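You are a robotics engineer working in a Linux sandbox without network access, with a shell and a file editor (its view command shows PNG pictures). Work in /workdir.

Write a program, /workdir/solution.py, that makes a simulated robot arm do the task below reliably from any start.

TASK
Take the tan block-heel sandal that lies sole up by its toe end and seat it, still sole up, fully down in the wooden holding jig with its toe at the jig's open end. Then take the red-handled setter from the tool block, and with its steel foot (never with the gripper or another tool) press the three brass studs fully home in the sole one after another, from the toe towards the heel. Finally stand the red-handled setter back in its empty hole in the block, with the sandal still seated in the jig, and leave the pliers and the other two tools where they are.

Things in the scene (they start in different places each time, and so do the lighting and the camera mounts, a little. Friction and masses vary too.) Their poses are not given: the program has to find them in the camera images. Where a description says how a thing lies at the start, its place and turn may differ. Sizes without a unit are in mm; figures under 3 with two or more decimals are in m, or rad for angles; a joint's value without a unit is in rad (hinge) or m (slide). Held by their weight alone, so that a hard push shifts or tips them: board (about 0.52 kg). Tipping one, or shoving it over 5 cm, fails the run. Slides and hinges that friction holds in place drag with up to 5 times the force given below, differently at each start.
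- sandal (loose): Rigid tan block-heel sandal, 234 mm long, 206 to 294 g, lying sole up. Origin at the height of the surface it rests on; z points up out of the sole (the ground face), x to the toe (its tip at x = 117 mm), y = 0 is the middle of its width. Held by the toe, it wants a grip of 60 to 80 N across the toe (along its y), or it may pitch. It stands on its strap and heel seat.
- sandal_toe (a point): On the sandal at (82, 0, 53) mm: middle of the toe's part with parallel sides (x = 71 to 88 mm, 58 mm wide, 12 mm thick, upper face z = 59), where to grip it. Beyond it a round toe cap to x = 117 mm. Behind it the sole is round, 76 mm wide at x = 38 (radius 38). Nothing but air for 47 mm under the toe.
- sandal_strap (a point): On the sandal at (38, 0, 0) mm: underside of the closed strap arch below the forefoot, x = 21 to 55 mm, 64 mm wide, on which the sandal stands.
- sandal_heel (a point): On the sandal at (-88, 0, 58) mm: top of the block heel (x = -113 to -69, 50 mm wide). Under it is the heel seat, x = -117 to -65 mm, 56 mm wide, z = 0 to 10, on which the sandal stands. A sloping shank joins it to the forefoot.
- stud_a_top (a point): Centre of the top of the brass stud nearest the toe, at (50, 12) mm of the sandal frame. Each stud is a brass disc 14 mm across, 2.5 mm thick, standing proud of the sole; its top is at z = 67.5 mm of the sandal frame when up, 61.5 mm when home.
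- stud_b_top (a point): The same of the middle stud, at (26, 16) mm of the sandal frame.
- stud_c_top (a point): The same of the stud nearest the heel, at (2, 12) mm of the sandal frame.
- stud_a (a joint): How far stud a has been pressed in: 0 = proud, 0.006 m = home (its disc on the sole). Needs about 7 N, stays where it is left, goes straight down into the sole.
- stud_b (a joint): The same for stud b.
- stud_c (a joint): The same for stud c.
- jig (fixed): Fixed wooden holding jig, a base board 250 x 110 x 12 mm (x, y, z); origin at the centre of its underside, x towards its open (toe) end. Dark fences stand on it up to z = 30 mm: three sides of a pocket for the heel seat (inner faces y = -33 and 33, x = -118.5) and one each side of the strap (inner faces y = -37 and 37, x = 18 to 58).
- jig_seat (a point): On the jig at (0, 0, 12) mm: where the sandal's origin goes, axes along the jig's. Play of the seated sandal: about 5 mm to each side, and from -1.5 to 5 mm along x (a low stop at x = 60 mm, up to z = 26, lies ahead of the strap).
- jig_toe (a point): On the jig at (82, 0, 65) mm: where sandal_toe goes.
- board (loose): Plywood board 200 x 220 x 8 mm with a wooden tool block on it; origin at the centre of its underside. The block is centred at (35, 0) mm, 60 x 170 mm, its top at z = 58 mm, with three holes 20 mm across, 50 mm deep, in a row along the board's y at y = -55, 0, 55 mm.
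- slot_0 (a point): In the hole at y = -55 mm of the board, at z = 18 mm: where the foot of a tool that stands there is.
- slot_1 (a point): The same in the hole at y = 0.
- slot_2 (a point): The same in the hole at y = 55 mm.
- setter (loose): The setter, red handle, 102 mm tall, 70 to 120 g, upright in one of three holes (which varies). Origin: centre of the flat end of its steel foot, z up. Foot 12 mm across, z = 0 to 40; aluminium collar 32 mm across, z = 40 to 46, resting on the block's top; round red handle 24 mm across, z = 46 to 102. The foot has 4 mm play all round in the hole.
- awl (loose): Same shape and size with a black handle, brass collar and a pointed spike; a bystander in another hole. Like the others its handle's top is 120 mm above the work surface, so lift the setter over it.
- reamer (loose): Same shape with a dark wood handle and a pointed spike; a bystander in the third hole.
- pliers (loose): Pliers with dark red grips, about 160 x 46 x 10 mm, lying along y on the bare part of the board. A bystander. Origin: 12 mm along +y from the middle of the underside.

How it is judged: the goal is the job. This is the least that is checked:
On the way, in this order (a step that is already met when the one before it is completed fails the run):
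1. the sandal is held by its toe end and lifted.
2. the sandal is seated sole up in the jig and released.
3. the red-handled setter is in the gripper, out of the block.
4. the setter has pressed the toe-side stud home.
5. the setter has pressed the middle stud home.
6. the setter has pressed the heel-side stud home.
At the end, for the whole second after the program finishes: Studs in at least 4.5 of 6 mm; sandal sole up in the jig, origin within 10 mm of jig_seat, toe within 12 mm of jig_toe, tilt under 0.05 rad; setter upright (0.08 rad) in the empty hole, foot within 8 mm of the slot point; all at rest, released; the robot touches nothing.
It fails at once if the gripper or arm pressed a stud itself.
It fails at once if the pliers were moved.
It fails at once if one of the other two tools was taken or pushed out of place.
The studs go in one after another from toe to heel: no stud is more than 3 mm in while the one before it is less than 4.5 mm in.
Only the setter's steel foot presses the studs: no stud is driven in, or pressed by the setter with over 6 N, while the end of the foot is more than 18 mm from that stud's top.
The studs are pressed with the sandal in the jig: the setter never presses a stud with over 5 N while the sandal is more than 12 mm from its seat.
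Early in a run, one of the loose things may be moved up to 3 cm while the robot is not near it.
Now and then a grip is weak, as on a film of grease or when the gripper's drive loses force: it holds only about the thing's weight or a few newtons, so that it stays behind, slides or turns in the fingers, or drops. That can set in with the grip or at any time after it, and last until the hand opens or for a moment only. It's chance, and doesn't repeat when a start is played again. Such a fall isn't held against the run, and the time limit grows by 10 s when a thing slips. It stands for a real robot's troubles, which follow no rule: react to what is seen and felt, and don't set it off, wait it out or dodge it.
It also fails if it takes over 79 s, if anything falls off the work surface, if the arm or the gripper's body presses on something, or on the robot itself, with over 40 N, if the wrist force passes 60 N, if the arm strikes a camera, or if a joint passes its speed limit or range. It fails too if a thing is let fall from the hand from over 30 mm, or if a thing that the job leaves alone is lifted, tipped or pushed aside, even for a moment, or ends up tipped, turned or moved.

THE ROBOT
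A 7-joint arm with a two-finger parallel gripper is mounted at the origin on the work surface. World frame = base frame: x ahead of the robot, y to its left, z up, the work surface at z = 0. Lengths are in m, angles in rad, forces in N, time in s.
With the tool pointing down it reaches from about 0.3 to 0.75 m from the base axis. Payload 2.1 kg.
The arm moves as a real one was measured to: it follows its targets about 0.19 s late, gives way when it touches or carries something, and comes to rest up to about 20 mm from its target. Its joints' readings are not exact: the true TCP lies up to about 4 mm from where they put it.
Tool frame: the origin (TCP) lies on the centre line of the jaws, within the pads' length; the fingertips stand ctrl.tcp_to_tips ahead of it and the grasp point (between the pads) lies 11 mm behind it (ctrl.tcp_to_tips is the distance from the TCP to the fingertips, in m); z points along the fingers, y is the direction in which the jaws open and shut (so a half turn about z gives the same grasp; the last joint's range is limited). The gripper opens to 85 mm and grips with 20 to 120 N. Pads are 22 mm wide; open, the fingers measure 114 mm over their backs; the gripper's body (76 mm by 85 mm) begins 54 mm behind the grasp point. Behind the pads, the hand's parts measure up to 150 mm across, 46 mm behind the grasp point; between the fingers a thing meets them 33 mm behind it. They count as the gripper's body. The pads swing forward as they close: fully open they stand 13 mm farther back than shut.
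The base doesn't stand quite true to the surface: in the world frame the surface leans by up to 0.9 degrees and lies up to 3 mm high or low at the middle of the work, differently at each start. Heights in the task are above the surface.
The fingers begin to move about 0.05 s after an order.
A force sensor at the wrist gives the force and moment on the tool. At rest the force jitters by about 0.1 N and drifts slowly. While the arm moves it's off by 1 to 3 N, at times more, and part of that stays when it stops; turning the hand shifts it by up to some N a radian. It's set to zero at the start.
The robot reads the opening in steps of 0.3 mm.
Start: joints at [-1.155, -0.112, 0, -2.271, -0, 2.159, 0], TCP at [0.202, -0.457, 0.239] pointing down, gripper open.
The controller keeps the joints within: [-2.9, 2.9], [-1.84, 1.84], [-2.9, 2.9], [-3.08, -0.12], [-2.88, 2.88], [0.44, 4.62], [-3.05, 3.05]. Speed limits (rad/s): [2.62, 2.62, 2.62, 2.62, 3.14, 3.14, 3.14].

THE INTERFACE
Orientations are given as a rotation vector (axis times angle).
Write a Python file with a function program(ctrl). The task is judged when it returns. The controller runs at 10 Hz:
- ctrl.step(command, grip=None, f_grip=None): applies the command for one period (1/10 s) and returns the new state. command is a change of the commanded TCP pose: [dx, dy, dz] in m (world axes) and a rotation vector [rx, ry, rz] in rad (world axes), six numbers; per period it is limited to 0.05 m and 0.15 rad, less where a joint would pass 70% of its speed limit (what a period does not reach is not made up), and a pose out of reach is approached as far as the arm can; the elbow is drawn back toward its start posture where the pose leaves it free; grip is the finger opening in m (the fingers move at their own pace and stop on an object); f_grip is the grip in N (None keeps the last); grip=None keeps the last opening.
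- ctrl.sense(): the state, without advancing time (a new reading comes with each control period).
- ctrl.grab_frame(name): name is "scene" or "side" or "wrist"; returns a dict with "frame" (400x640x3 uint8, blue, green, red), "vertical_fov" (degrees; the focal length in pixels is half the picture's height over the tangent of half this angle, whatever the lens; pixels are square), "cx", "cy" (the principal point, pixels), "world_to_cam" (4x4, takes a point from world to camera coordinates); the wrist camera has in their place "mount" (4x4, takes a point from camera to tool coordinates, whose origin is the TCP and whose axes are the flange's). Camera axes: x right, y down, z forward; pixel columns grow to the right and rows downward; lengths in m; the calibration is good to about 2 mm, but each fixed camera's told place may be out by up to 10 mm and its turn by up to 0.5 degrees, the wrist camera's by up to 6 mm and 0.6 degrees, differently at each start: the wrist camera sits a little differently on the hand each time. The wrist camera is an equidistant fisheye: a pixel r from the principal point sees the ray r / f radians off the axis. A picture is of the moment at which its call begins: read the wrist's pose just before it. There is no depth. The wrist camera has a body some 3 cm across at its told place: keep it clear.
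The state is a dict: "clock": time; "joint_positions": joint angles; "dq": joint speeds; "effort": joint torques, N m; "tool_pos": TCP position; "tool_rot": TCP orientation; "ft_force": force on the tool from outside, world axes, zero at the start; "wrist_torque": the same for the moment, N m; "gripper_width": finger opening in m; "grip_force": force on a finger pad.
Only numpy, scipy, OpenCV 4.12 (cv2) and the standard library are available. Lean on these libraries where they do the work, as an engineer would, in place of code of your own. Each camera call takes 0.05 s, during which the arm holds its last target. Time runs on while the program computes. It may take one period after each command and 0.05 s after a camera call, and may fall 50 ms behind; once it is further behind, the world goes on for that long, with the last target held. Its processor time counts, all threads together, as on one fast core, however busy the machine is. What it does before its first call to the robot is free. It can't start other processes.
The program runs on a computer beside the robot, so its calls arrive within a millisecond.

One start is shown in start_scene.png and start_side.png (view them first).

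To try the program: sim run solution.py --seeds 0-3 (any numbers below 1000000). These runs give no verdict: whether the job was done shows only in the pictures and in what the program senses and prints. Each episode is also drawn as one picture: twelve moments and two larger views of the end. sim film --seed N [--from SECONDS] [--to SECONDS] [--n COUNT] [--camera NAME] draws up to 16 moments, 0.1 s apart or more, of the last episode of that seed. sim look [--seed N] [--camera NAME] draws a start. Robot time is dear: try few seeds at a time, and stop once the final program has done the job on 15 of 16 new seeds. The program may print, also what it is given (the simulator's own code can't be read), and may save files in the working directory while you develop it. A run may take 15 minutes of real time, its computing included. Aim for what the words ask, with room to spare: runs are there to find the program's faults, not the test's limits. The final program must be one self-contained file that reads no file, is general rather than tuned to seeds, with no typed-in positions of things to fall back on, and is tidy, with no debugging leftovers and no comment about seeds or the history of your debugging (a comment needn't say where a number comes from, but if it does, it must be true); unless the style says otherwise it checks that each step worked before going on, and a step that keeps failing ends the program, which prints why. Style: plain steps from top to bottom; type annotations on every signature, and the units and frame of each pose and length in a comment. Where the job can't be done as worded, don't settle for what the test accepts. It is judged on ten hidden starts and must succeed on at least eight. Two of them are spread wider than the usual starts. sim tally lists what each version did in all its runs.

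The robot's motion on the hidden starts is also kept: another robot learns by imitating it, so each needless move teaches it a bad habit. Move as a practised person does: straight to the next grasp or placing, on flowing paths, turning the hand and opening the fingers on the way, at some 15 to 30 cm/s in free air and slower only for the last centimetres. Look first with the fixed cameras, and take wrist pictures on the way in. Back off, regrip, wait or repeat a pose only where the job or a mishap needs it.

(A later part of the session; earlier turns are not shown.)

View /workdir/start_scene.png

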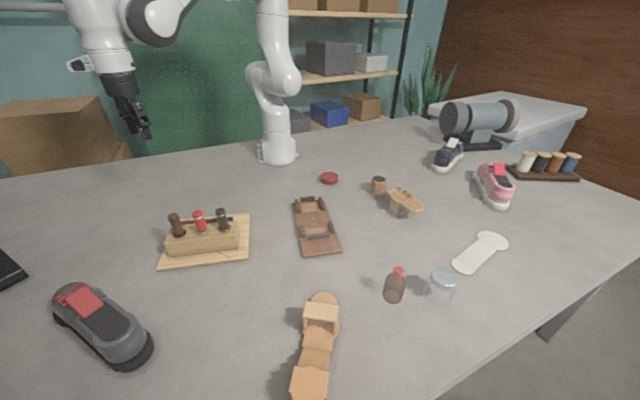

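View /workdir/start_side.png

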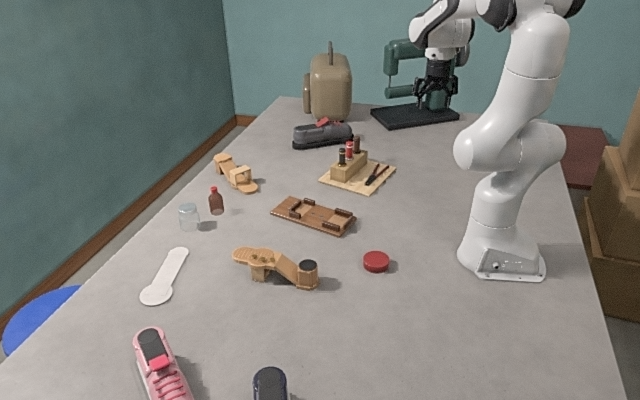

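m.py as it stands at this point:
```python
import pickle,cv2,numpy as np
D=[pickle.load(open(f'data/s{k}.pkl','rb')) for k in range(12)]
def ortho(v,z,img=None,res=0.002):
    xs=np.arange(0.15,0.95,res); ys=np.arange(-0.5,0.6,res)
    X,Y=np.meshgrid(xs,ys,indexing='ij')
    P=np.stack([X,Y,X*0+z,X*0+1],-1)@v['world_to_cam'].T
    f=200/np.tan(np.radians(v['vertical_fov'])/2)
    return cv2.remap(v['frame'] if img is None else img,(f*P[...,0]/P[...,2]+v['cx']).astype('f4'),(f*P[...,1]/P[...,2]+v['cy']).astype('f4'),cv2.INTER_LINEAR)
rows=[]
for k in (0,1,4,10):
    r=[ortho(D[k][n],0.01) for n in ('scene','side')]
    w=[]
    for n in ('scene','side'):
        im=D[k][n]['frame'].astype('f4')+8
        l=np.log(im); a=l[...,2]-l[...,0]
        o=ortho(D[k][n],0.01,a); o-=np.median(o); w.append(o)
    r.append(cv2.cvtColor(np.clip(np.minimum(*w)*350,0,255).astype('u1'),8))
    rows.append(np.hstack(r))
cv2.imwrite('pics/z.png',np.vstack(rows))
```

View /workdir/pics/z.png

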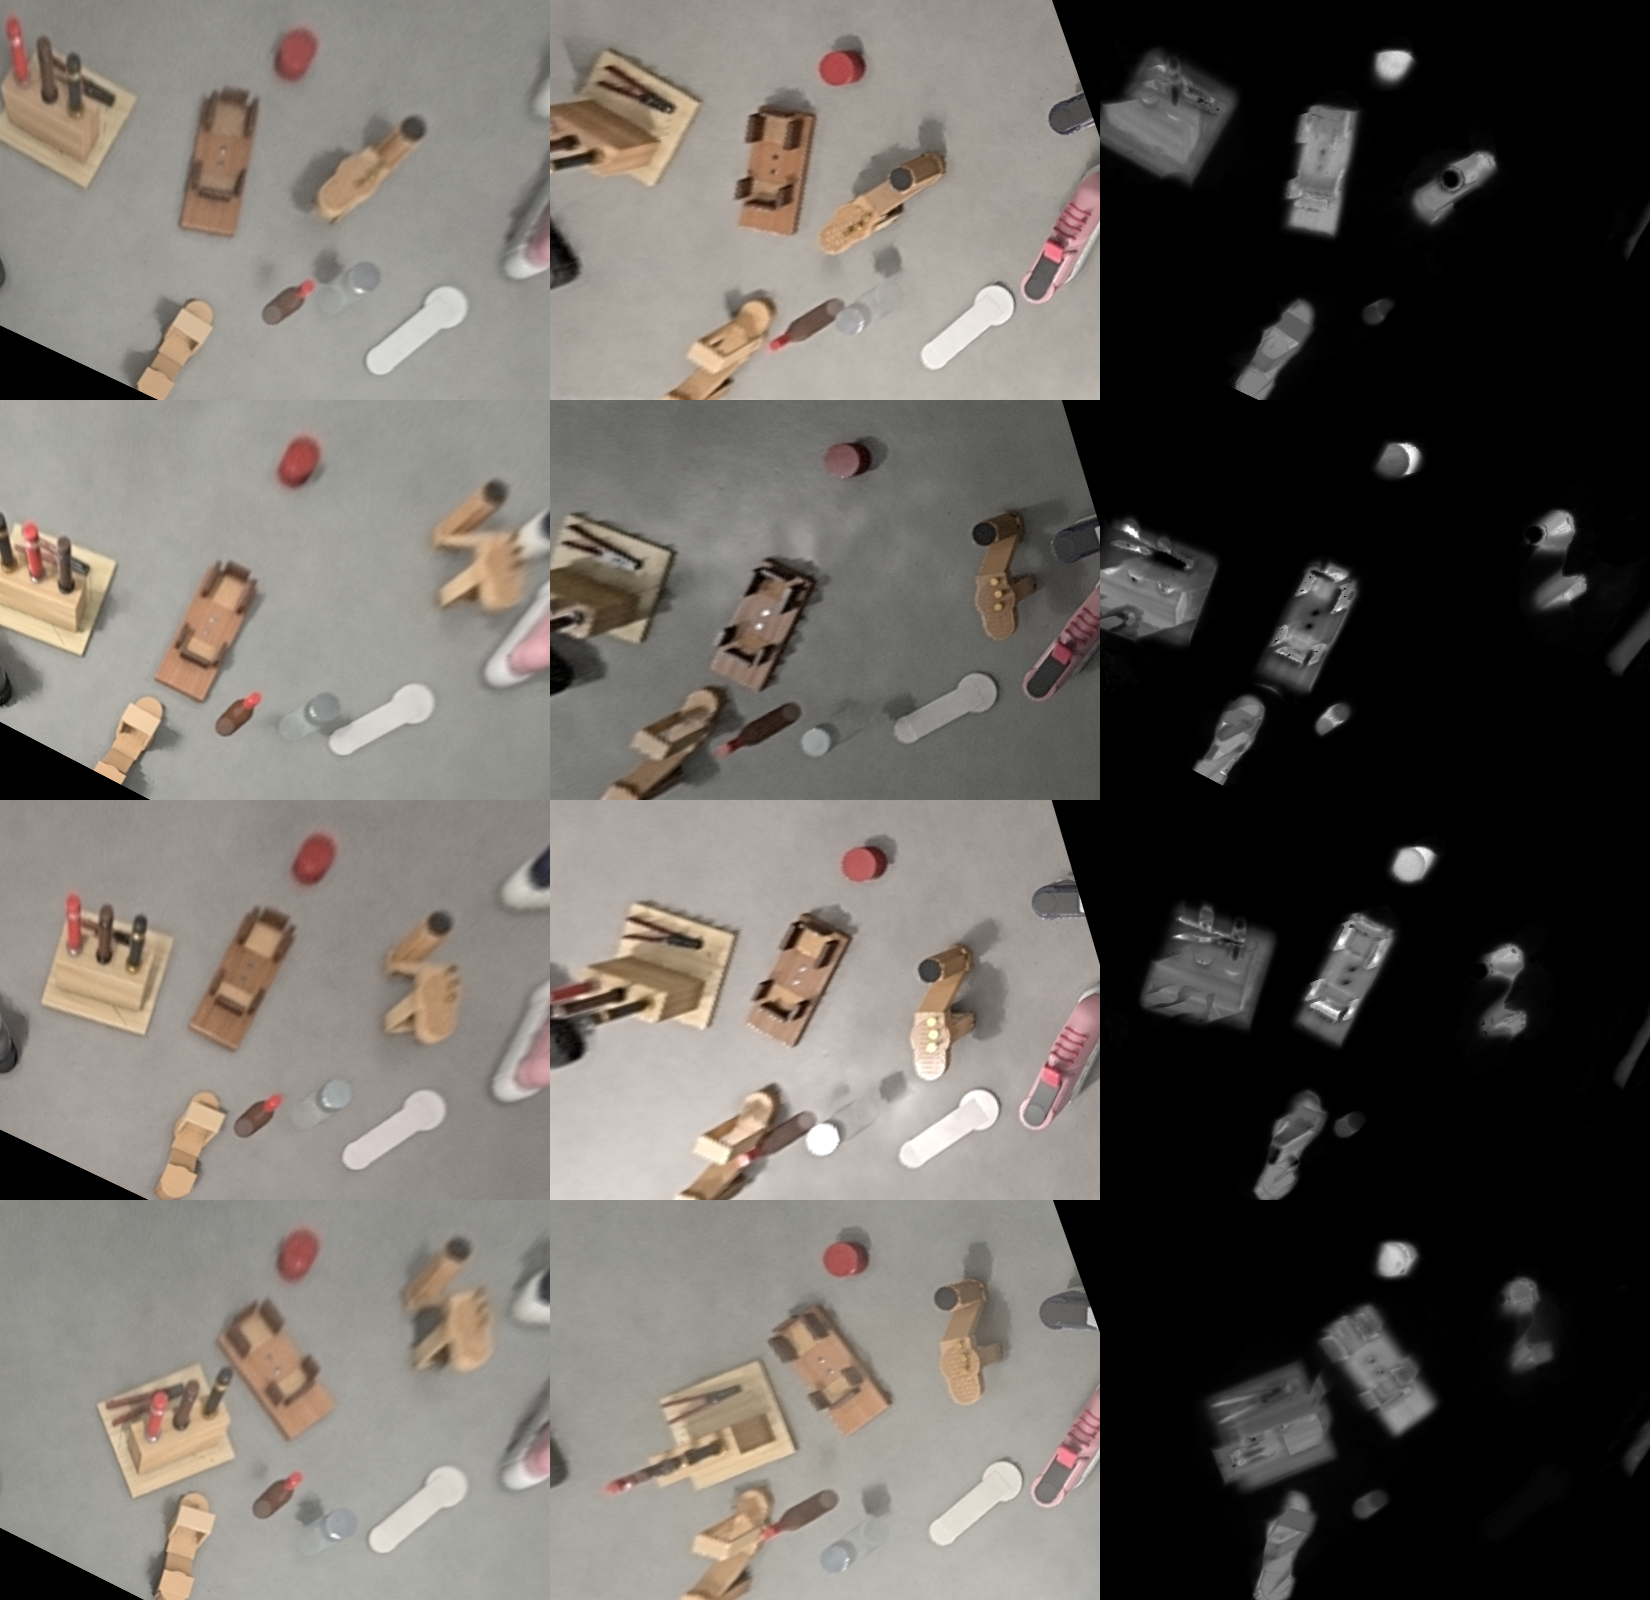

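```bash
cd /workdir; mkdir -p log; cat > exp1.py <<'E'
import numpy as np, pickle
from scipy.spatial.transform import Rotation as Ro
def down(yaw): return Ro.from_euler('z',yaw)*Ro.from_euler('x',np.pi)
def program(ctrl):
    s=ctrl.sense(); L=[];F=[]
    c={'p':np.array([0.202,-0.457,0.239]),'R':down(-1.155)}
    def step(p,R,**k):
        s=ctrl.step(np.r_[p-c['p'],(R*c['R'].inv()).as_rotvec()],**k); c['p']=p;c['R']=R
        L.append(dict(s,cp=p,cR=R.as_rotvec()))
    def go(p,yaw,T,hold=8,**k):
        p=np.array(p);p0=c['p'];R0=c['R'];rv=(down(yaw)*R0.inv()).as_rotvec();n=int(T*10)
        for i in range(1,n+1):
            t=i/n;u=3*t*t-2*t**3
            step(p0+(p-p0)*u,Ro.from_rotvec(rv*u)*R0,**k)
        for i in range(hold): step(c['p'],c['R'],**k)
        s=ctrl.sense(); print(round(s['clock'],2),((s['tool_pos']-p)*1e3).round(1),(Ro.from_rotvec(s['tool_rot'])*c['R'].inv()).as_rotvec().round(4),s['ft_force'].round(1))
    def pic():
        s=ctrl.sense();F.append((s,ctrl.grab_frame('wrist')))
    go([.415,-.40,.26],-.55-np.pi/2,1.5);pic()
    go([.39,-.435,.16],-.55-np.pi/2,1.);pic()
    go([.415,-.40,.2],-.55,1.8);pic()
    go([.57,-.067,.25],-.14,2);pic()
    go([.57,-.067,.12],-.14,1);pic()
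    go([.59,.137,.25],-.84,1.5);pic()
    go([.59,.137,.16],-.84,1);pic()
    go([.59,.137,.10],-.84,1);pic()
    p=np.array([.59,.137,.15])
    go(p,-.84,1)
    for ax in range(3):
        for d in (.002,.004,.008,.004,0,-.004,0):
            q=p.copy();q[ax]+=d;go(q,-.84,.1,5)
    for g in (.06,.04,.024,0):
        go(p,-.84,.1,6,grip=g);pic()
    pickle.dump((L,F),open('/workdir/log/e1.pkl','wb'))
E
sim run exp1.py --seeds 0; cat > m.py <<'E'
import pickle,cv2,numpy as np
L,F=pickle.load(open('log/e1.pkl','rb'))
ims=[f['frame'] for s,f in F]
cv2.imwrite(f'pics/z.png',np.vstack([np.hstack(ims[i:i+3]) for i in range(0,12,3)]))
E
python3 m.py; python3 -c "import matplotlib; print(matplotlib.__version__)"
```

View /workdir/pics/z.png

```text
seed 0: ran (36.3 s)
  peaks (forces smoothed over 0.04 s; joint_speed as a share of its limit): {'wrist_N': 0.89, 'joint_speed': 0.43}
  printed:
    2.3 [-2.9  4.4 -6.7] [ 0.009  -0.0082  0.0113] [ 1.3 -0.6 -0.5]
    4.15 [-1.7  5.2 -5.3] [ 0.0266  0.0105 -0.0165] [ 1.4 -0.9 -0.2]
    6.8 [  2.5   0.5 -10.3] [ 0.0098 -0.0034 -0.0154] [-1.5  0.2 -0.1]
    9.65 [-5.   0.2 -6.6] [ 0.0064 -0.0011  0.0065] [-2.2 -0.8 -0.1]
    11.5 [-5.1  0.5 -6.2] [0.0131 0.025  0.0088] [-2.5 -0.5 -0.7]
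    13.85 [-2.8 -4.9 -7.3] [-0.0095 -0.0006  0.0161] [-0.9  0.1 -0.1]
    15.7 [-3.8 -4.8 -5.2] [-0.0139  0.0238  0.017 ] [-0.8  0.   0.1]
    17.55 [-4.4 -4.5 -4. ] [-0.0122  0.0233  0.0154] [-0.8 -0.1 -0.1]
    19.4 [-0.1 -3.8 -9.8] [-0.0094  0.0007  0.0115] [-0.6 -0.1 -0.4]
    20.0 [-1.8 -4.2 -9.6] [-0.0095  0.0003  0.0104] [-0.6  0.3  0. ]
    20.6 [-2.7 -4.4 -8.2] [-0.0096 -0.0005  0.0094] [-0.4 -0.1 -0.2]
    21.2 [-4.7 -4.8 -5.4] [-0.0096 -0.0021  0.0078] [-0.9  0.3 -0. ]
    21.8 [-1.1 -3.9 -5.5] [-0.0096 -0.0012  0.0091] [-0.6  0.5 -0.4]
    22.4 [ 2.3 -3.1 -5.8] [-0.0096 -0.0002  0.0103] [-0.9  0.5 -0.2]
    23.0 [ 3.4 -2.8 -8.3] [-0.0107  0.0056  0.0116] [-0.7  0.4  0.1]
    23.6 [-0.4 -3.8 -8.3] [-0.0111  0.0055  0.01  ] [-0.8  0.5 -0. ]
    24.2 [-0.8 -3.9 -8.3] [-0.0108  0.0056  0.0127] [-0.5  0.2 -0.5]
    24.8 [-1.2 -4.1 -8.3] [-0.0104  0.0056  0.0153] [-1.1  0.8  0.1]
    25.4 [-2.1 -4.3 -8.3] [-0.0102  0.0056  0.018 ] [-0.9  0.1 -0.2]
    26.0 [-1.3 -3.6 -8.3] [-0.0119  0.0053  0.0129] [-0.9  0.3  0.3]
    26.6 [-0.6 -2.7 -8.4] [-0.0134  0.005   0.0082] [-1.2 -0.  -0.2]
    27.2 [ 0.1 -1.8 -8.4] [-0.0148  0.0047  0.0035] [-0.8  0.4 -0.2]
    27.8 [ 0.1 -5.8 -8.4] [-0.0148  0.0047  0.0035] [-0.7  0.4 -0.2]
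    28.4 [  0.1  -5.8 -10.4] [-0.0148  0.0047  0.0035] [-0.7  0.4 -0.2]
    29.0 [  0.4  -5.7 -11.2] [-0.0144  0.0028  0.0035] [-0.7  0.6 -0.1]
    29.6 [  0.6  -5.7 -11. ] [-0.0139  0.0002  0.0034] [-0.9  0.2 -0.5]
    30.2 [ 0.6 -5.7 -7. ] [-0.0139  0.0002  0.0034] [-0.8  0.3 -0.4]
    30.8 [ 0.5 -5.7 -3.5] [-0.0141  0.0009  0.0034] [-0.8  0.3 -0.2]
    31.4 [-1.2 -6.1 -3.6] [-0.0156  0.0079  0.0034] [-0.5  0.2 -0.2]
    32.0 [-1.2 -6.1 -7.6] [-0.0156  0.0079  0.0034] [-0.4  0.2 -0.2]
    32.7 [-1.2 -6.1 -7.6] [-0.0156  0.0079  0.0034] [-0.4  0.2 -0. ]
    33.45 [-1.2 -6.1 -7.6] [-0.0156  0.0079  0.0034] [-0.6  0.3  0.2]
    34.2 [-1.2 -6.1 -7.6] [-0.0156  0.0079  0.0034] [-0.6  0.2  0.1]
    34.95 [-1.2 -6.1 -7.6] [-0.0156  0.0079  0.0034] [-0.5  0.1  0.3]
seed 0 drawn, picture: /workdir/pics/film_13_0.png
1 run
Traceback (most recent call last):
  File "<string>", line 1, in <module>
    import matplotlib; print(matplotlib.__version__)
    ^^^^^^^^^^^^^^^^^
ModuleNotFoundError: No module named 'matplotlib'
```

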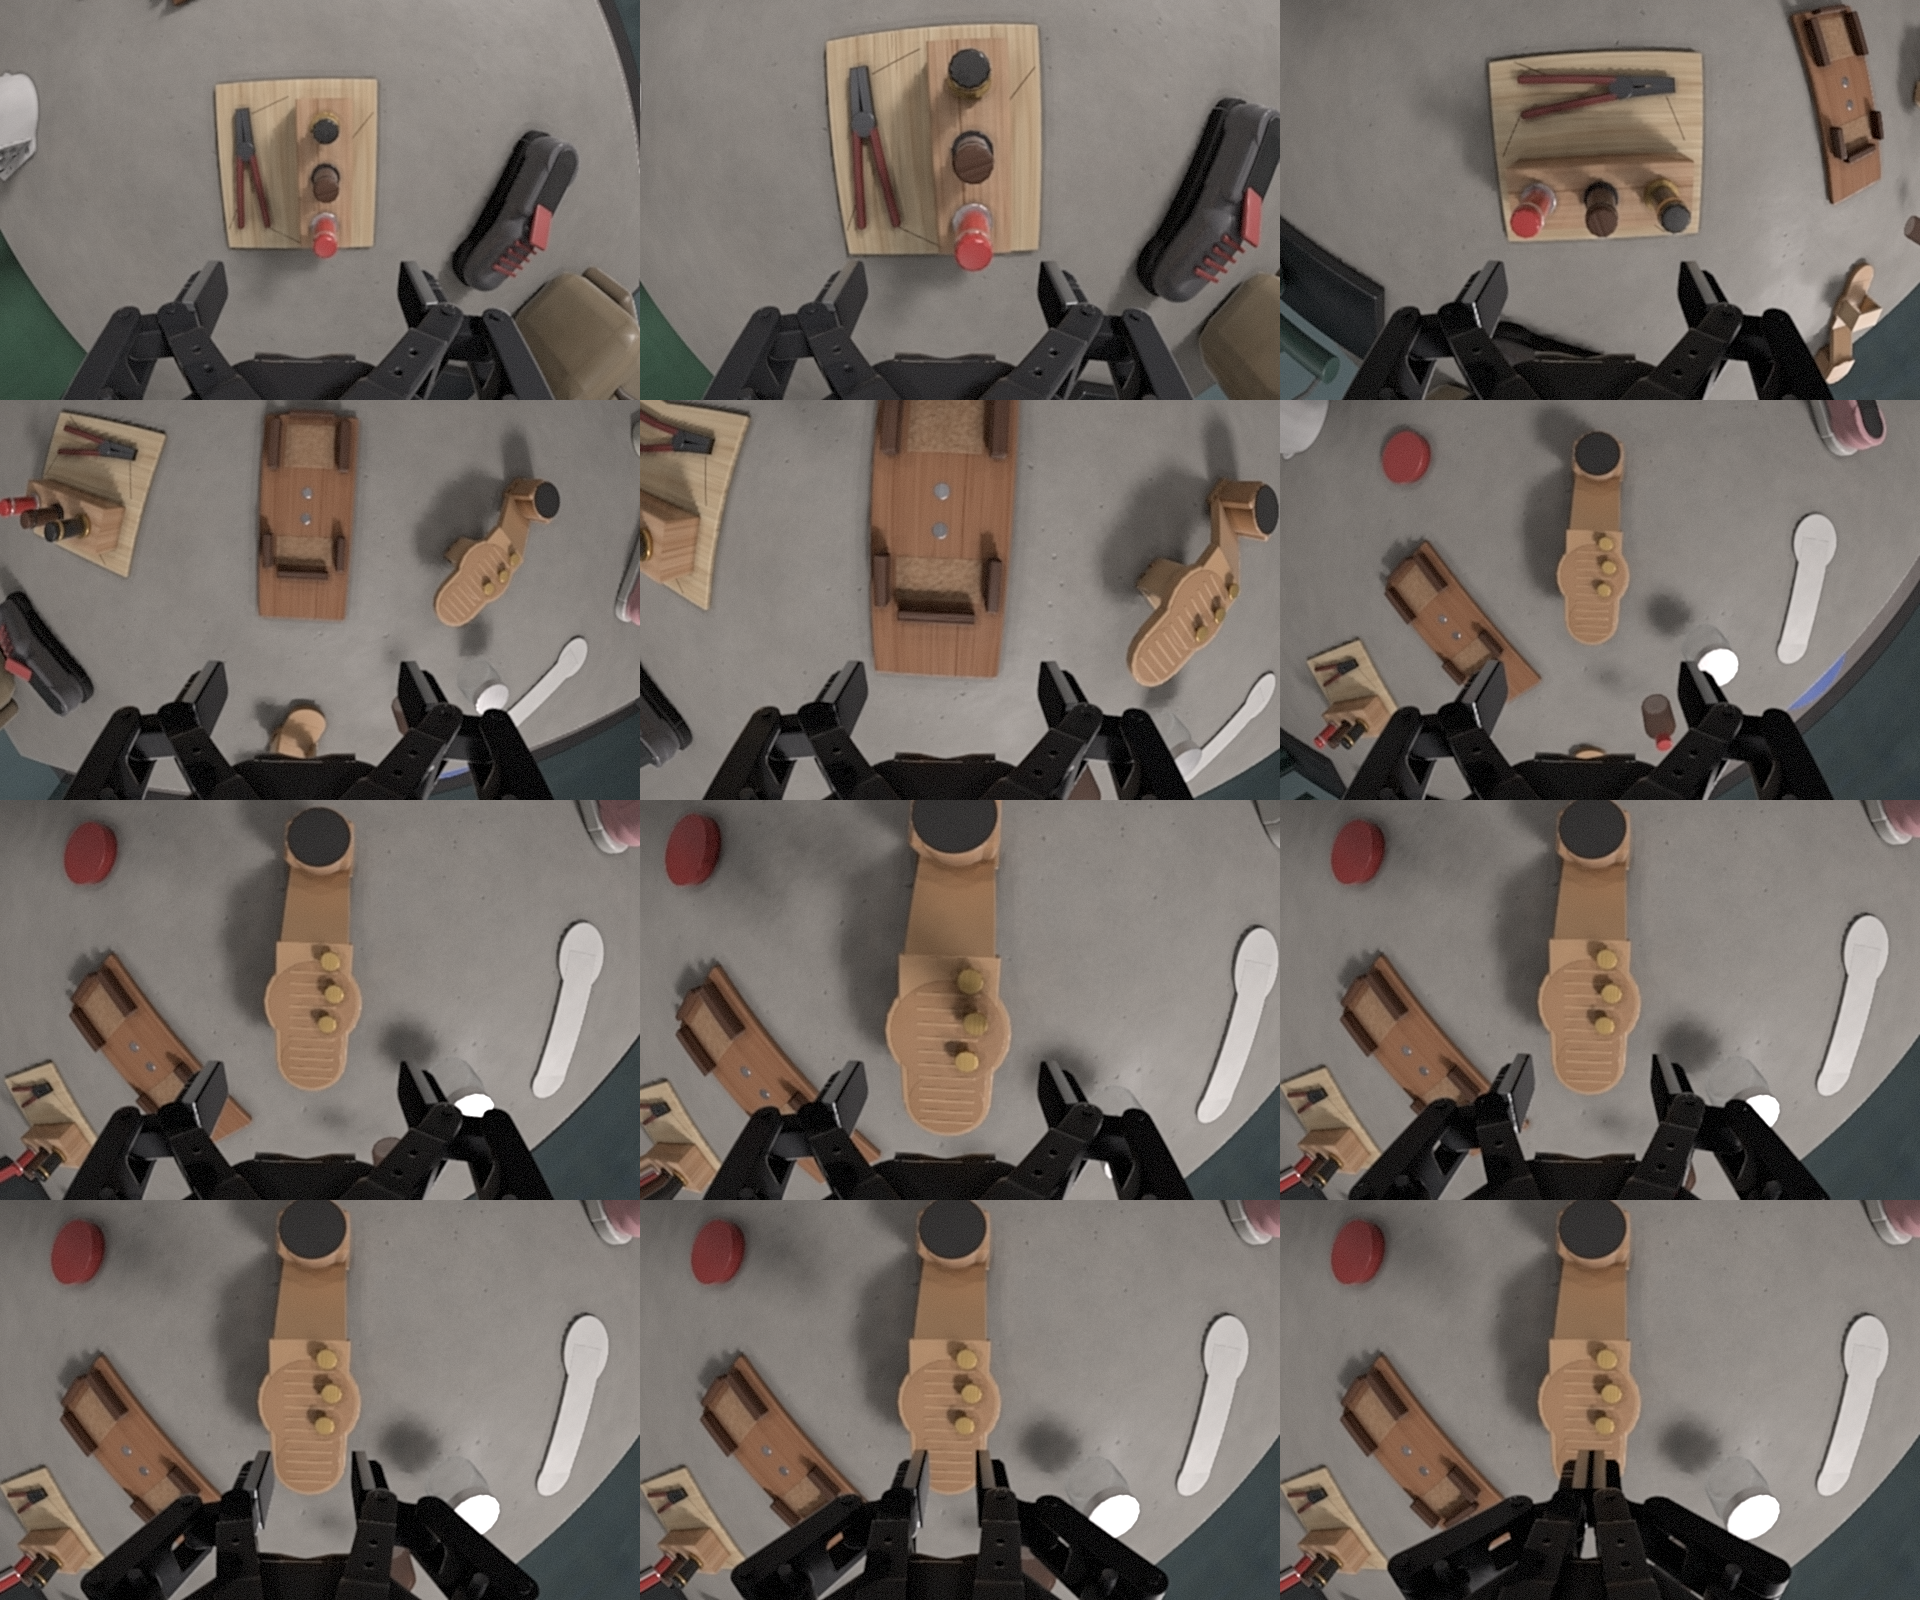

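```bash
cd /workdir; cat > kin.py <<'E'
import numpy as np
from scipy.spatial.transform import Rotation as Ro
A=[0,0,0,.0825,-.0825,0,.088];Dd=[.333,0,.316,0,.384,0,0];AL=np.array([0,-1,1,1,-1,1,1])*np.pi/2
def fk(q,tool=0.107+0.15):
    T=np.eye(4);ax=[];o=[]
    for a,d,al,t in zip(A,Dd,AL,q):
        ca,sa,c,s=np.cos(al),np.sin(al),np.cos(t),np.sin(t)
        T=T@np.array([[c,-s,0,a],[s*ca,c*ca,-sa,-d*sa],[s*sa,c*sa,ca,d*ca],[0,0,0,1]]);ax.append(T[:3,2]);o.append(T[:3,3])
    p=T[:3,3]+tool*T[:3,2];ax=np.array(ax)
    return p,T[:3,:3],np.vstack([np.cross(ax,p-np.array(o)).T,ax.T])
E
cat > m.py <<'E'
import pickle,numpy as np
from kin import *
np.set_printoptions(precision=2,suppress=True,linewidth=200)
L,F=pickle.load(open('log/e1.pkl','rb'))
for s in L[::100]:
    p,R,J=fk(s['joint_positions'],0.107); print(R.T@(s['tool_pos']-p)*1e3,(Ro.from_matrix(R).inv()*Ro.from_rotvec(s['tool_rot'])).as_rotvec())
for s in L[:135]:
    p,R,J=fk(s['joint_positions'],0.107+.15)
    e=np.r_[s['cp']-s['tool_pos'],(Ro.from_rotvec(s['cR'])*Ro.from_rotvec(s['tool_rot']).inv()).as_rotvec()]
    print('%.2f'%s['clock'],e*1e3,s['dq'],s['effort'])
E
python3 m.py
```

```text
[ -0.   -0.  165.4] [ 0. -0. -0.]
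[  0.   -0.  165.4] [0. 0. 0.]
[ -0.   -0.  165.4] [ 0. -0.  0.]
[ -0.   -0.  165.4] [ 0. -0.  0.]
0.10 [  3.57  -0.74   3.8   -7.88  -3.42 -12.31] [-0. -0. -0.  0. -0.  0.  0.] [  0.07 -27.52  -0.01  23.9    0.73   2.7    0.14]
0.20 [ 11.16   1.28   4.56  -7.95  -3.31 -46.18] [-0.   -0.    0.01  0.    0.   -0.    0.07] [  0.82 -27.52   0.86  24.13   0.92   2.7    0.49]
0.30 [ 21.24   3.67   5.72  -7.84  -3.57 -83.7 ] [ 0.01  0.    0.07 -0.    0.   -0.    0.34] [  1.91 -27.53   1.73  24.63   1.04   2.73   0.51]
0.40 [  30.53    5.06    7.22   -7.44   -4.58 -117.8 ] [ 0.06  0.    0.13 -0.    0.   -0.    0.63] [  2.18 -27.54   1.9   25.39   1.15   2.8    0.51]
0.50 [  37.35    5.21    8.57   -5.87   -5.84 -147.48] [ 0.11  0.01  0.18  0.04 -0.   -0.    0.88] [  1.86 -27.34   1.5   25.79   1.25   2.73   0.5 ]
0.60 [  41.39    5.34    9.06   -1.67   -6.36 -171.62] [0.15 0.05 0.21 0.1  0.   0.   1.08] [  1.38 -27.22   0.94  25.72   1.28   2.49   0.49]
0.70 [  43.42    5.64    9.08    3.72   -5.91 -189.18] [ 0.18  0.1   0.22  0.16 -0.   -0.02  1.22] [  1.   -27.38   0.52  25.64   1.3    2.35   0.45]
0.80 [  44.38    5.45    9.01    6.8    -5.45 -199.55] [ 0.19  0.14  0.21  0.22 -0.   -0.06  1.3 ] [  0.79 -27.83   0.26  25.66   1.23   2.36   0.44]
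0.90 [  44.3     4.88    8.88    8.07   -4.54 -202.59] [ 0.21  0.17  0.2   0.26  0.   -0.08  1.33] [  0.64 -28.37   0.11  25.65   1.11   2.36   0.42]
1.00 [  42.95    3.99    8.66    8.14   -2.82 -198.34] [ 0.21  0.2   0.17  0.29 -0.   -0.09  1.32] [  0.48 -29.03   0.03  25.66   0.93   2.34   0.39]
1.10 [  40.15    2.72    8.37    7.13   -0.37 -186.93] [ 0.22  0.22  0.14  0.32 -0.   -0.09  1.26] [  0.31 -29.82  -0.06  25.66   0.7    2.35   0.38]
1.20 [  35.84    1.1     8.03    5.13    2.51 -168.49] [ 0.22  0.23  0.1   0.32 -0.   -0.1   1.16] [  0.11 -30.66  -0.13  25.65   0.48   2.32   0.33]
1.30 [  30.03   -0.79    7.65    2.38    5.39 -143.09] [ 0.21  0.22  0.06  0.31  0.   -0.09  1.  ] [ -0.13 -31.55  -0.19  25.61   0.27   2.31   0.31]
1.40 [  22.73   -2.84    7.23   -0.77    7.84 -110.87] [ 0.19  0.2   0.02  0.27 -0.   -0.08  0.81] [ -0.34 -32.4   -0.24  25.58   0.09   2.28   0.29]
1.50 [ 13.95  -4.93   6.8   -3.91   9.45 -71.96] [ 0.14  0.16  0.    0.21 -0.   -0.07  0.56] [ -0.58 -33.17  -0.42  25.51  -0.01   2.28   0.26]
1.60 [  6.45  -6.38   6.6   -6.62  10.2  -39.73] [ 0.08  0.11 -0.    0.14 -0.   -0.04  0.31] [ -0.59 -33.79  -0.84  25.54  -0.05   2.26   0.27]
1.70 [  2.86  -6.59   6.77  -8.6   10.24 -23.96] [ 0.02  0.06  0.    0.07 -0.   -0.02  0.12] [ -0.19 -34.09  -1.05  25.7    0.01   2.28   0.32]
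1.80 [  1.99  -6.01   6.97  -9.77   9.92 -16.83] [ 0.02  0.02 -0.03  0.03  0.   -0.01  0.04] [  0.31 -34.15  -0.81  25.83   0.05   2.3    0.35]
1.90 [  2.33  -5.16   6.96 -10.06   9.49 -13.41] [ 0.03  0.   -0.05  0.01 -0.   -0.01  0.01] [  0.57 -34.08  -0.49  25.85   0.12   2.29   0.37]
2.00 [  2.8   -4.55   6.82  -9.88   9.1  -11.86] [ 0.05  0.   -0.05  0.01 -0.   -0.01  0.  ] [  0.66 -34.05  -0.42  25.83   0.15   2.29   0.38]
2.10 [  2.97  -4.29   6.7   -9.59   8.78 -11.31] [ 0.05  0.   -0.05  0.    0.   -0.    0.  ] [  0.59 -34.07  -0.49  25.82   0.17   2.29   0.37]
2.20 [  2.95  -4.28   6.67  -9.3    8.48 -11.23] [ 0.05  0.   -0.05  0.   -0.   -0.    0.  ] [  0.52 -34.1   -0.57  25.85   0.19   2.29   0.37]
2.30 [  2.87  -4.35   6.69  -9.04   8.18 -11.35] [ 0.05 -0.   -0.05  0.   -0.   -0.    0.  ] [  0.45 -34.16  -0.63  25.86   0.21   2.31   0.38]
2.45 [  2.16  -5.35   3.94  -8.71   7.75 -11.44] [ 0.03  0.   -0.03 -0.    0.    0.    0.  ] [  0.36 -33.97  -0.75  25.66   0.22   2.33   0.36]
2.55 [  0.54  -7.8   -3.25  -9.05   7.08 -10.86] [ 0.03  0.02 -0.05 -0.    0.    0.    0.  ] [  0.1  -33.3   -1.02  24.96   0.2    2.51   0.31]
2.65 [ -1.09 -10.95 -12.27 -11.75   4.39  -8.44] [ 0.02  0.06 -0.06  0.    0.   -0.    0.  ] [ -0.12 -32.74  -1.22  24.02   0.09   3.01   0.16]
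2.75 [ -2.05 -14.   -20.51 -18.13  -1.24  -3.17] [ 0.01  0.13 -0.07 -0.01  0.    0.06 -0.  ] [ -0.14 -32.66  -1.19  23.07  -0.03   3.52  -0.06]
2.85 [ -3.35 -15.11 -26.06 -21.41  -3.96   4.56] [ 0.    0.18 -0.09 -0.07 -0.01  0.22 -0.  ] [  0.   -33.16  -0.89  22.74  -0.07   3.4   -0.29]
2.95 [ -4.13 -15.11 -27.52 -22.49  -5.68  11.99] [-0.    0.22 -0.1  -0.11 -0.02  0.31 -0.04] [ -0.07 -34.37  -0.68  23.01  -0.03   3.4   -0.39]
3.05 [ -4.17 -14.7  -25.39 -23.8   -7.16  15.49] [ 0.    0.24 -0.11 -0.12 -0.01  0.33 -0.08] [ -0.17 -35.79  -0.45  23.29  -0.06   3.44  -0.38]
3.15 [ -3.53 -13.76 -20.68 -25.18  -8.46  16.95] [ 0.    0.24 -0.1  -0.1  -0.01  0.32 -0.09] [ -0.22 -37.08  -0.23  23.46  -0.07   3.46  -0.35]
3.25 [ -2.3  -12.12 -13.99 -26.35  -9.5   17.48] [ 0.    0.21 -0.08 -0.07 -0.    0.27 -0.08] [ -0.21 -38.2   -0.05  23.5   -0.09   3.48  -0.36]
3.35 [ -0.56  -9.65  -5.42 -27.3  -10.3   17.62] [ 0.    0.17 -0.06 -0.04 -0.    0.19 -0.06] [ -0.1  -39.16   0.09  23.55  -0.1    3.49  -0.36]
3.45 [  0.93  -7.32   1.97 -28.11 -11.03  17.51] [ 0.    0.1  -0.03 -0.   -0.    0.1  -0.04] [  0.06 -39.73   0.15  23.49  -0.06   3.51  -0.35]
3.55 [  1.42  -6.18   5.11 -28.34 -11.23  17.26] [ 0.    0.03 -0.01 -0.    0.    0.03 -0.01] [  0.12 -39.43  -0.04  23.32  -0.04   3.5   -0.34]
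3.65 [  1.34  -5.86   5.34 -27.71 -10.68  16.92] [-0.    0.    0.   -0.   -0.    0.02 -0.  ] [  0.13 -38.95  -0.25  23.06  -0.03   3.4   -0.38]
3.75 [  1.23  -5.72   5.29 -27.24 -10.24  16.73] [-0. -0. -0.  0. -0.  0. -0.] [  0.21 -39.    -0.35  23.12  -0.01   3.46  -0.38]
3.85 [  1.24  -5.66   5.28 -27.11 -10.15  16.58] [-0.    0.   -0.    0.   -0.    0.   -0.01] [  0.31 -38.99  -0.39  23.11   0.02   3.45  -0.37]
3.95 [  1.36  -5.52   5.27 -27.   -10.13  16.54] [ 0.  0. -0.  0.  0.  0. -0.] [  0.44 -38.98  -0.38  23.1    0.05   3.45  -0.36]
4.05 [  1.57  -5.32   5.28 -26.84 -10.27  16.54] [ 0.01  0.   -0.01 -0.    0.   -0.   -0.  ] [  0.49 -39.02  -0.34  23.1    0.07   3.45  -0.38]
4.15 [  1.72  -5.19   5.29 -26.63 -10.53  16.46] [ 0.01 -0.   -0.02  0.   -0.    0.   -0.  ] [  0.5  -39.02  -0.33  23.11   0.1    3.46  -0.37]
4.30 [  1.99  -4.84   5.67 -26.23 -11.1   29.96] [ 0.01 -0.   -0.01 -0.   -0.    0.   -0.02] [  0.51 -39.04  -0.31  23.12   0.1    3.44  -0.39]
4.40 [  2.48  -4.09   6.69 -25.97 -11.62  63.08] [ 0.   -0.    0.    0.    0.   -0.   -0.13] [  0.58 -39.24  -0.2   23.21   0.05   3.43  -0.45]
4.50 [  3.11  -3.02   8.27 -25.72 -12.16 103.41] [ 0.01 -0.    0.   -0.    0.   -0.   -0.31] [  0.6  -39.58   0.14  23.37   0.02   3.41  -0.48]
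4.60 [  3.83  -1.72  10.36 -25.47 -12.72 143.37] [ 0.02 -0.   -0.   -0.   -0.   -0.   -0.51] [  0.61 -40.1    0.65  23.64  -0.04   3.36  -0.5 ]
4.70 [  4.58  -0.24  12.78 -25.13 -13.13 179.68] [ 0.02 -0.01  0.    0.    0.   -0.   -0.69] [  0.63 -40.65   1.3   23.9   -0.1    3.29  -0.5 ]
4.80 [  4.96   1.29  14.83 -24.27 -12.36 210.66] [-0.   -0.02  0.04 -0.   -0.   -0.   -0.85] [  0.62 -40.78   1.54  23.96  -0.16   3.12  -0.48]
4.90 [  4.51   2.55  16.05 -22.09 -10.26 235.04] [-0.   -0.04  0.06 -0.   -0.01  0.   -0.97] [  0.27 -40.61   1.55  23.86  -0.16   2.87  -0.48]
5.00 [  3.27   3.47  16.58 -18.92  -7.   252.78] [-0.   -0.05  0.07  0.   -0.02 -0.   -1.07] [ -0.18 -40.32   1.41  23.73  -0.14   2.61  -0.48]
5.10 [  1.64   4.17  16.7  -15.33  -2.98 264.06] [-0.   -0.06  0.08  0.   -0.02 -0.   -1.14] [ -0.61 -40.04   1.32  23.62  -0.14   2.32  -0.46]
5.20 [  0.17   4.56  16.72 -12.44   0.44 269.05] [-0.   -0.06  0.08  0.   -0.01 -0.03 -1.19] [ -0.92 -39.89   1.29  23.67  -0.15   2.27  -0.45]
5.30 [ -0.61   4.33  16.7  -11.41   1.63 267.81] [-0.   -0.06  0.07 -0.   -0.01 -0.06 -1.21] [ -1.09 -39.72   1.33  23.82  -0.14   2.3   -0.43]
5.40 [ -1.06   3.88  16.48 -11.12   2.09 260.41] [-0.01 -0.07  0.07  0.   -0.01 -0.06 -1.2 ] [ -1.14 -39.48   1.31  23.89  -0.12   2.31  -0.43]
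5.50 [ -1.3    3.39  16.04 -11.08   2.43 246.83] [-0.01 -0.06  0.07 -0.   -0.01 -0.06 -1.16] [ -1.12 -39.24   1.33  23.98  -0.12   2.31  -0.42]
5.60 [ -1.46   2.87  15.42 -11.1    2.75 227.03] [-0.01 -0.06  0.06  0.   -0.   -0.06 -1.08] [ -1.12 -38.98   1.33  24.06  -0.12   2.33  -0.37]
5.70 [ -1.67   2.25  14.65 -11.07   3.1  200.89] [-0.   -0.05  0.05  0.   -0.   -0.05 -0.97] [ -1.14 -38.76   1.29  24.12  -0.09   2.31  -0.36]
5.80 [ -1.95   1.5   13.77 -11.01   3.43 168.38] [ 0.   -0.05  0.04 -0.   -0.   -0.04 -0.84] [ -1.07 -38.58   1.18  24.17  -0.07   2.32  -0.32]
5.90 [ -2.23   0.75  12.75 -10.88   3.73 129.59] [-0.   -0.04  0.02 -0.   -0.   -0.03 -0.67] [ -0.9  -38.44   1.11  24.2   -0.05   2.31  -0.29]
6.00 [ -2.48   0.05  11.56 -10.64   4.    84.53] [ 0.   -0.03  0.01  0.   -0.   -0.02 -0.47] [ -0.66 -38.31   1.05  24.2    0.01   2.32  -0.28]
6.10 [ -2.48  -0.27  10.59 -10.34   4.15  47.91] [ 0.   -0.01 -0.   -0.   -0.   -0.01 -0.26] [ -0.31 -38.25   1.03  24.2    0.04   2.32  -0.28]
6.20 [ -2.41  -0.32  10.2  -10.19   4.2   30.08] [ 0.   -0.    0.   -0.    0.   -0.   -0.11] [ -0.08 -38.3    0.79  24.22   0.04   2.33  -0.34]
6.30 [ -2.38  -0.35  10.19 -10.25   4.15  22.32] [-0.   -0.   -0.    0.   -0.   -0.   -0.05] [  0.13 -38.36   0.54  24.25   0.09   2.33  -0.35]
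6.40 [ -2.37  -0.36  10.2  -10.28   4.12  18.87] [ 0.   -0.    0.   -0.    0.   -0.   -0.02] [  0.31 -38.34   0.33  24.23   0.12   2.32  -0.37]
6.50 [ -2.37  -0.37  10.2  -10.3    4.11  17.24] [-0.   -0.   -0.   -0.    0.   -0.   -0.01] [  0.47 -38.36   0.07  24.23   0.14   2.34  -0.36]
6.60 [ -2.44  -0.44  10.2  -10.3    4.1   16.35] [ 0.01 -0.   -0.   -0.    0.    0.   -0.  ] [  0.55 -38.37  -0.17  24.23   0.17   2.33  -0.36]
6.70 [ -2.51  -0.53  10.22 -10.11   3.88  15.77] [ 0.03 -0.   -0.03  0.   -0.   -0.   -0.  ] [  0.49 -38.38  -0.2   24.25   0.19   2.33  -0.38]
6.80 [-2.51 -0.54 10.26 -9.75  3.44 15.38] [ 0.04 -0.   -0.04 -0.    0.   -0.   -0.  ] [  0.46 -38.41  -0.21  24.25   0.23   2.33  -0.38]
6.95 [-1.32  1.92 10.69 -9.18  2.74 17.93] [ 0.03 -0.   -0.03  0.    0.   -0.   -0.  ] [  0.66 -38.51  -0.03  24.22   0.28   2.33  -0.37]
7.05 [ 1.5   8.35 11.73 -9.03  2.32 25.1 ] [ 0.04 -0.   -0.02 -0.   -0.   -0.01  0.  ] [  1.34 -38.79   0.57  24.06   0.33   2.32  -0.36]
7.15 [ 4.69 16.85 13.02 -9.35  1.6  33.2 ] [ 0.08 -0.02  0.    0.    0.   -0.03 -0.  ] [  1.91 -39.07   1.2   23.65   0.41   2.33  -0.29]
7.25 [ 7.15 25.76 13.97 -9.65  0.6  38.85] [ 0.16 -0.05  0.   -0.02  0.   -0.04  0.  ] [  2.05 -39.13   1.94  23.14   0.54   2.31  -0.12]
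7.35 [ 9.07 33.78 14.75 -9.4  -0.54 40.75] [ 0.22 -0.09  0.01 -0.07 -0.   -0.03 -0.  ] [  2.03 -38.94   2.65  23.11   0.7    2.29   0.12]
7.45 [10.65 40.02 15.46 -9.19 -1.7  38.55] [ 0.23 -0.13  0.07 -0.1  -0.   -0.03  0.02] [  1.94 -38.5    2.62  23.2    0.85   2.3    0.37]
7.55 [11.7  44.27 15.93 -9.08 -2.6  37.71] [ 0.25 -0.16  0.13 -0.12  0.   -0.04  0.1 ] [  1.79 -37.86   2.39  23.28   0.92   2.29   0.36]
7.65 [12.32 46.79 16.1  -8.71 -3.37 38.63] [ 0.28 -0.16  0.15 -0.12 -0.   -0.04  0.15] [  1.51 -37.1    2.06  23.33   0.98   2.31   0.34]
7.75 [12.78 48.05 16.02 -7.89 -4.03 39.71] [ 0.3  -0.16  0.17 -0.1  -0.   -0.05  0.17] [  1.25 -36.31   1.77  23.39   1.04   2.31   0.33]
7.85 [13.23 48.35 15.79 -6.75 -4.55 40.32] [ 0.31 -0.14  0.18 -0.07  0.   -0.06  0.19] [  1.04 -35.57   1.5   23.46   1.1    2.32   0.35]
7.95 [13.66 47.88 15.47 -5.5  -4.84 40.31] [ 0.33 -0.11  0.18 -0.03 -0.   -0.07  0.2 ] [  0.9  -34.97   1.32  23.53   1.13   2.33   0.33]
8.05 [13.98 46.62 15.12 -4.36 -4.75 39.53] [ 0.33 -0.08  0.17  0.   -0.   -0.07  0.2 ] [  0.73 -34.45   1.14  23.71   1.13   2.28   0.32]
8.15 [14.73 44.31 15.29 -3.31 -4.23 37.95] [ 0.33 -0.06  0.16 -0.   -0.   -0.05  0.19] [  0.57 -34.12   0.96  24.57   1.08   2.28   0.34]
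8.25 [16.07 40.9  16.02 -2.6  -3.82 35.5 ] [ 0.33 -0.03  0.15  0.02  0.   -0.05  0.19] [  0.39 -33.92   0.76  25.47   0.97   2.34   0.34]
8.35 [16.91 36.74 16.28 -2.67 -3.42 32.19] [ 0.32  0.    0.12  0.08 -0.   -0.08  0.17] [  0.18 -33.62   0.58  25.62   0.84   2.34   0.34]
8.45 [17.19 32.05 15.12 -2.74 -2.09 28.04] [ 0.3   0.    0.1   0.11 -0.   -0.09  0.15] [  0.06 -32.78   0.48  25.62   0.69   2.36   0.34]
8.55 [17.04 26.74 12.6  -2.59  0.09 22.97] [ 0.29  0.    0.06  0.13  0.   -0.1   0.13] [ -0.11 -31.79   0.35  25.51   0.52   2.33   0.35]
8.65 [16.14 20.69  9.64 -2.76  2.4  16.77] [ 0.26  0.03  0.04  0.14  0.   -0.09  0.11] [ -0.31 -31.32   0.16  25.34   0.39   2.31   0.34]
8.75 [14.08 13.83  7.31 -3.87  3.94  9.31] [ 0.23  0.06 -0.    0.14 -0.   -0.07  0.08] [ -0.55 -31.47  -0.01  25.28   0.26   2.3    0.36]
8.85 [10.87  6.04  5.85 -5.68  4.43  0.38] [ 0.15  0.07 -0.    0.12  0.   -0.05  0.05] [ -0.64 -32.    -0.55  25.31   0.17   2.3    0.37]
8.95 [ 7.78 -0.36  5.36 -7.65  4.1  -7.14] [ 0.08  0.06 -0.    0.08  0.   -0.03  0.03] [ -0.54 -32.57  -1.22  25.42   0.14   2.3    0.36]
9.05 [  6.1   -2.92   5.68  -8.99   3.27 -10.55] [ 0.07  0.04 -0.06  0.04  0.   -0.01  0.  ] [ -0.22 -32.98  -1.02  25.59   0.19   2.31   0.36]
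9.15 [ 5.47 -2.53  6.2  -9.34  2.37 -9.93] [ 0.07  0.02 -0.09  0.02 -0.   -0.    0.  ] [  0.41 -33.26  -0.35  25.68   0.24   2.31   0.27]
9.25 [ 5.29 -1.24  6.54 -9.06  1.71 -7.76] [ 0.08  0.01 -0.1   0.01 -0.   -0.    0.  ] [  0.78 -33.42  -0.01  25.72   0.29   2.32   0.22]
9.35 [ 5.23 -0.34  6.66 -8.46  1.38 -6.3 ] [ 0.08  0.   -0.09  0.    0.   -0.    0.  ] [  0.81 -33.47   0.01  25.71   0.35   2.33   0.22]
9.45 [ 5.18 -0.07  6.62 -7.74  1.26 -5.96] [ 0.09  0.   -0.09  0.   -0.   -0.   -0.  ] [  0.71 -33.51  -0.12  25.67   0.4    2.33   0.22]
9.55 [ 5.1  -0.14  6.59 -7.05  1.16 -6.2 ] [ 0.09  0.   -0.08  0.    0.   -0.    0.  ] [  0.6  -33.6   -0.23  25.66   0.42   2.32   0.22]
9.65 [ 5.04 -0.22  6.59 -6.36  1.08 -6.46] [ 0.08 -0.   -0.08  0.    0.    0.    0.  ] [  0.56 -33.69  -0.29  25.68   0.45   2.32   0.22]
9.80 [ 5.01 -0.18  3.02 -5.47  0.87 -6.54] [ 0.06  0.   -0.06 -0.   -0.    0.   -0.  ] [  0.57 -33.5   -0.32  25.44   0.48   2.35   0.21]
9.90 [ 5.1  -0.13 -6.31 -5.29 -0.14 -6.48] [ 0.06  0.02 -0.07 -0.    0.   -0.   -0.  ] [  0.58 -32.71  -0.36  24.49   0.48   2.6    0.23]
10.00 [  5.55  -0.2  -18.05  -6.31  -5.    -6.42] [ 0.07  0.08 -0.07 -0.    0.    0.   -0.  ] [  0.54 -32.05  -0.37  23.13   0.36   3.21   0.24]
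10.10 [  6.01  -0.45 -28.65  -8.97 -12.81  -6.42] [ 0.07  0.15 -0.07 -0.07  0.    0.16  0.  ] [  0.54 -31.79  -0.33  22.14   0.2    3.43   0.28]
10.20 [  5.39  -0.7  -35.02 -12.15 -15.38  -6.25] [ 0.08  0.21 -0.08 -0.15 -0.    0.34 -0.  ] [  0.55 -32.53  -0.21  22.16  -0.01   3.38   0.3 ]
10.30 [  5.03  -0.97 -36.35 -15.46 -17.15  -6.36] [ 0.07  0.26 -0.08 -0.19 -0.02  0.43 -0.  ] [  0.56 -33.94  -0.02  22.5   -0.1    3.4    0.34]
10.40 [  5.13  -0.98 -33.58 -17.34 -19.3   -7.28] [ 0.07  0.29 -0.08 -0.18 -0.04  0.45  0.01] [  0.61 -35.49   0.2   22.75  -0.1    3.46   0.37]
10.50 [  5.49  -0.98 -27.72 -18.4  -21.46  -7.64] [ 0.07  0.3  -0.08 -0.15 -0.04  0.42  0.02] [  0.63 -36.95   0.4   22.79  -0.1    3.48   0.37]
10.60 [  5.86  -1.08 -19.29 -19.17 -23.26  -7.73] [ 0.07  0.27 -0.08 -0.1  -0.04  0.35  0.02] [  0.63 -38.21   0.56  22.73  -0.11   3.51   0.37]
10.70 [  6.09  -1.26  -8.29 -19.87 -24.78  -7.75] [ 0.07  0.21 -0.07 -0.06 -0.02  0.25  0.01] [  0.6  -39.34   0.67  22.72  -0.15   3.54   0.38]
10.80 [  6.07  -1.44   1.33 -20.59 -26.12  -7.76] [ 0.06  0.13 -0.06 -0.01 -0.    0.13  0.  ] [  0.59 -40.05   0.72  22.6   -0.15   3.57   0.37]
10.90 [  5.74  -1.43   5.47 -20.45 -26.53  -7.75] [ 0.05  0.04 -0.05 -0.    0.    0.04  0.  ] [  0.61 -39.7    0.71  22.32  -0.08   3.53   0.35]
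11.00 [  5.4   -1.27   5.88 -19.13 -25.56  -7.94] [ 0.05  0.   -0.04 -0.   -0.    0.03  0.  ] [  0.59 -39.14   0.56  21.99   0.01   3.42   0.33]
11.10 [  5.14  -1.17   5.89 -17.81 -24.78  -8.27] [ 0.05 -0.   -0.05 -0.    0.    0.    0.  ] [  0.56 -39.23   0.5   22.06   0.09   3.48   0.33]
11.20 [  5.08  -1.05   5.96 -16.57 -24.71  -8.52] [ 0.04 -0.   -0.04 -0.    0.    0.   -0.  ] [  0.55 -39.27   0.46  22.06   0.17   3.48   0.32]
11.30 [  5.06  -0.88   6.03 -15.37 -24.75  -8.66] [ 0.04  0.   -0.04  0.   -0.    0.   -0.  ] [  0.54 -39.32   0.43  22.08   0.25   3.48   0.31]
11.40 [  5.07  -0.67   6.09 -14.21 -24.86  -8.74] [ 0.04  0.   -0.04 -0.    0.    0.    0.  ] [  0.55 -39.35   0.4   22.09   0.31   3.48   0.3 ]
11.50 [  5.08  -0.48   6.16 -13.1  -24.99  -8.8 ] [ 0.04 -0.   -0.04 -0.    0.    0.    0.  ] [  0.58 -39.39   0.37  22.09   0.38   3.49   0.3 ]
11.65 [  5.36   2.32   7.9  -11.76 -25.14 -17.92] [ 0.03  0.   -0.03 -0.    0.    0.    0.  ] [  0.74 -39.59   0.46  22.2    0.48   3.48   0.38]
11.75 [  6.04   9.15  12.61 -11.29 -25.2  -40.44] [ 0.05 -0.   -0.03 -0.    0.   -0.    0.1 ] [  1.43 -40.34   1.02  22.64   0.61   3.41   0.45]
11.85 [  6.68  17.65  19.45 -10.68 -24.6  -65.9 ] [ 0.1  -0.02 -0.02  0.   -0.   -0.    0.28] [  2.17 -41.41   1.63  23.35   0.7    3.22   0.47]
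11.95 [  6.19  25.31  26.24  -9.28 -20.18 -90.26] [ 0.17 -0.06 -0.    0.01  0.    0.    0.48] [  2.36 -41.81   1.79  23.69   0.79   2.7    0.47]
12.05 [   4.38   30.93   31.48   -6.94  -11.62 -111.84] [ 0.25 -0.11  0.    0.04  0.   -0.08  0.67] [  2.01 -41.73   1.63  23.89   0.91   2.29   0.46]
12.15 [   3.52   34.53   34.84   -4.57   -7.73 -129.43] [ 0.3  -0.15  0.    0.09 -0.   -0.21  0.82] [  1.54 -41.34   1.5   24.09   1.03   2.35   0.47]
12.25 [   3.23   36.7    36.23   -2.05   -6.15 -142.26] [ 0.34 -0.16 -0.    0.13 -0.   -0.27  0.93] [  1.13 -40.67   1.41  24.18   1.12   2.36   0.44]
12.35 [   3.26   37.88   36.13    0.55   -4.98 -149.87] [ 0.35 -0.16  0.    0.17 -0.   -0.31  1.  ] [  0.86 -39.99   1.5   24.32   1.21   2.35   0.42]
12.45 [   3.49   38.11   35.1     2.94   -3.88 -152.19] [ 0.34 -0.14  0.01  0.21 -0.   -0.33  1.02] [  0.72 -39.49   1.63  24.49   1.23   2.31   0.4 ]
12.55 [   3.82   37.06   33.43    4.61   -2.84 -149.39] [ 0.32 -0.1   0.03  0.24  0.   -0.33  1.02] [  0.59 -39.17   1.45  24.7    1.26   2.33   0.38]
12.65 [   4.11   34.54   31.2     5.53   -1.93 -141.56] [ 0.3  -0.06  0.04  0.26 -0.   -0.32  0.97] [  0.37 -39.03   1.2   24.87   1.25   2.3    0.38]
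12.75 [   4.24   30.59   28.37    5.99   -1.18 -128.74] [ 0.27 -0.03  0.03  0.28  0.   -0.3   0.89] [  0.12 -39.     0.97  24.98   1.24   2.3    0.33]
12.85 [   4.1    25.35   24.85    6.16   -0.6  -110.87] [ 0.24  0.    0.02  0.27  0.   -0.26  0.77] [ -0.12 -38.99   0.74  25.     1.21   2.27   0.33]
12.95 [  3.91  18.99  20.33   6.33  -0.01 -87.93] [ 0.2  -0.    0.    0.23  0.   -0.22  0.62] [ -0.36 -38.66   0.55  25.08   1.21   2.25   0.31]
13.05 [  3.59  11.39  14.58   6.54   0.77 -60.07] [ 0.14  0.    0.    0.17 -0.   -0.16  0.43] [ -0.6  -38.27   0.15  25.     1.18   2.24   0.29]
13.15 [  3.22   5.12   9.64   6.6    1.52 -36.96] [ 0.07 -0.   -0.    0.09 -0.   -0.09  0.24] [ -0.63 -37.99  -0.25  24.99   1.2    2.23   0.29]
13.25 [  3.05   2.75   7.44   6.66   1.67 -25.54] [ 0.01 -0.    0.    0.03 -0.   -0.03  0.09] [ -0.14 -38.03  -0.3   25.31   1.25   2.24   0.33]
13.35 [  3.05   2.88   7.1    6.87   1.15 -20.32] [-0.    0.   -0.01 -0.    0.   -0.01  0.02] [  0.35 -38.22  -0.14  25.63   1.31   2.27   0.36]
13.45 [  3.04   3.68   7.17   7.24   0.59 -17.88] [ 0.   -0.   -0.02  0.   -0.   -0.    0.  ] [  0.73 -38.25   0.    25.63   1.36   2.3    0.35]
13.55 [  2.92   4.49   7.21   7.72   0.45 -16.57] [ 0.02 -0.   -0.03 -0.    0.   -0.    0.  ] [  0.87 -38.27   0.11  25.64   1.42   2.29   0.37]
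13.65 [  2.83   4.9    7.25   8.3    0.49 -15.95] [ 0.03 -0.   -0.03 -0.   -0.    0.    0.  ] [  0.82 -38.31   0.07  25.63   1.45   2.29   0.35]
13.75 [  2.82   4.98   7.29   8.91   0.56 -15.91] [ 0.04 -0.   -0.03 -0.    0.    0.   -0.  ] [  0.73 -38.32  -0.01  25.65   1.48   2.29   0.36]
```

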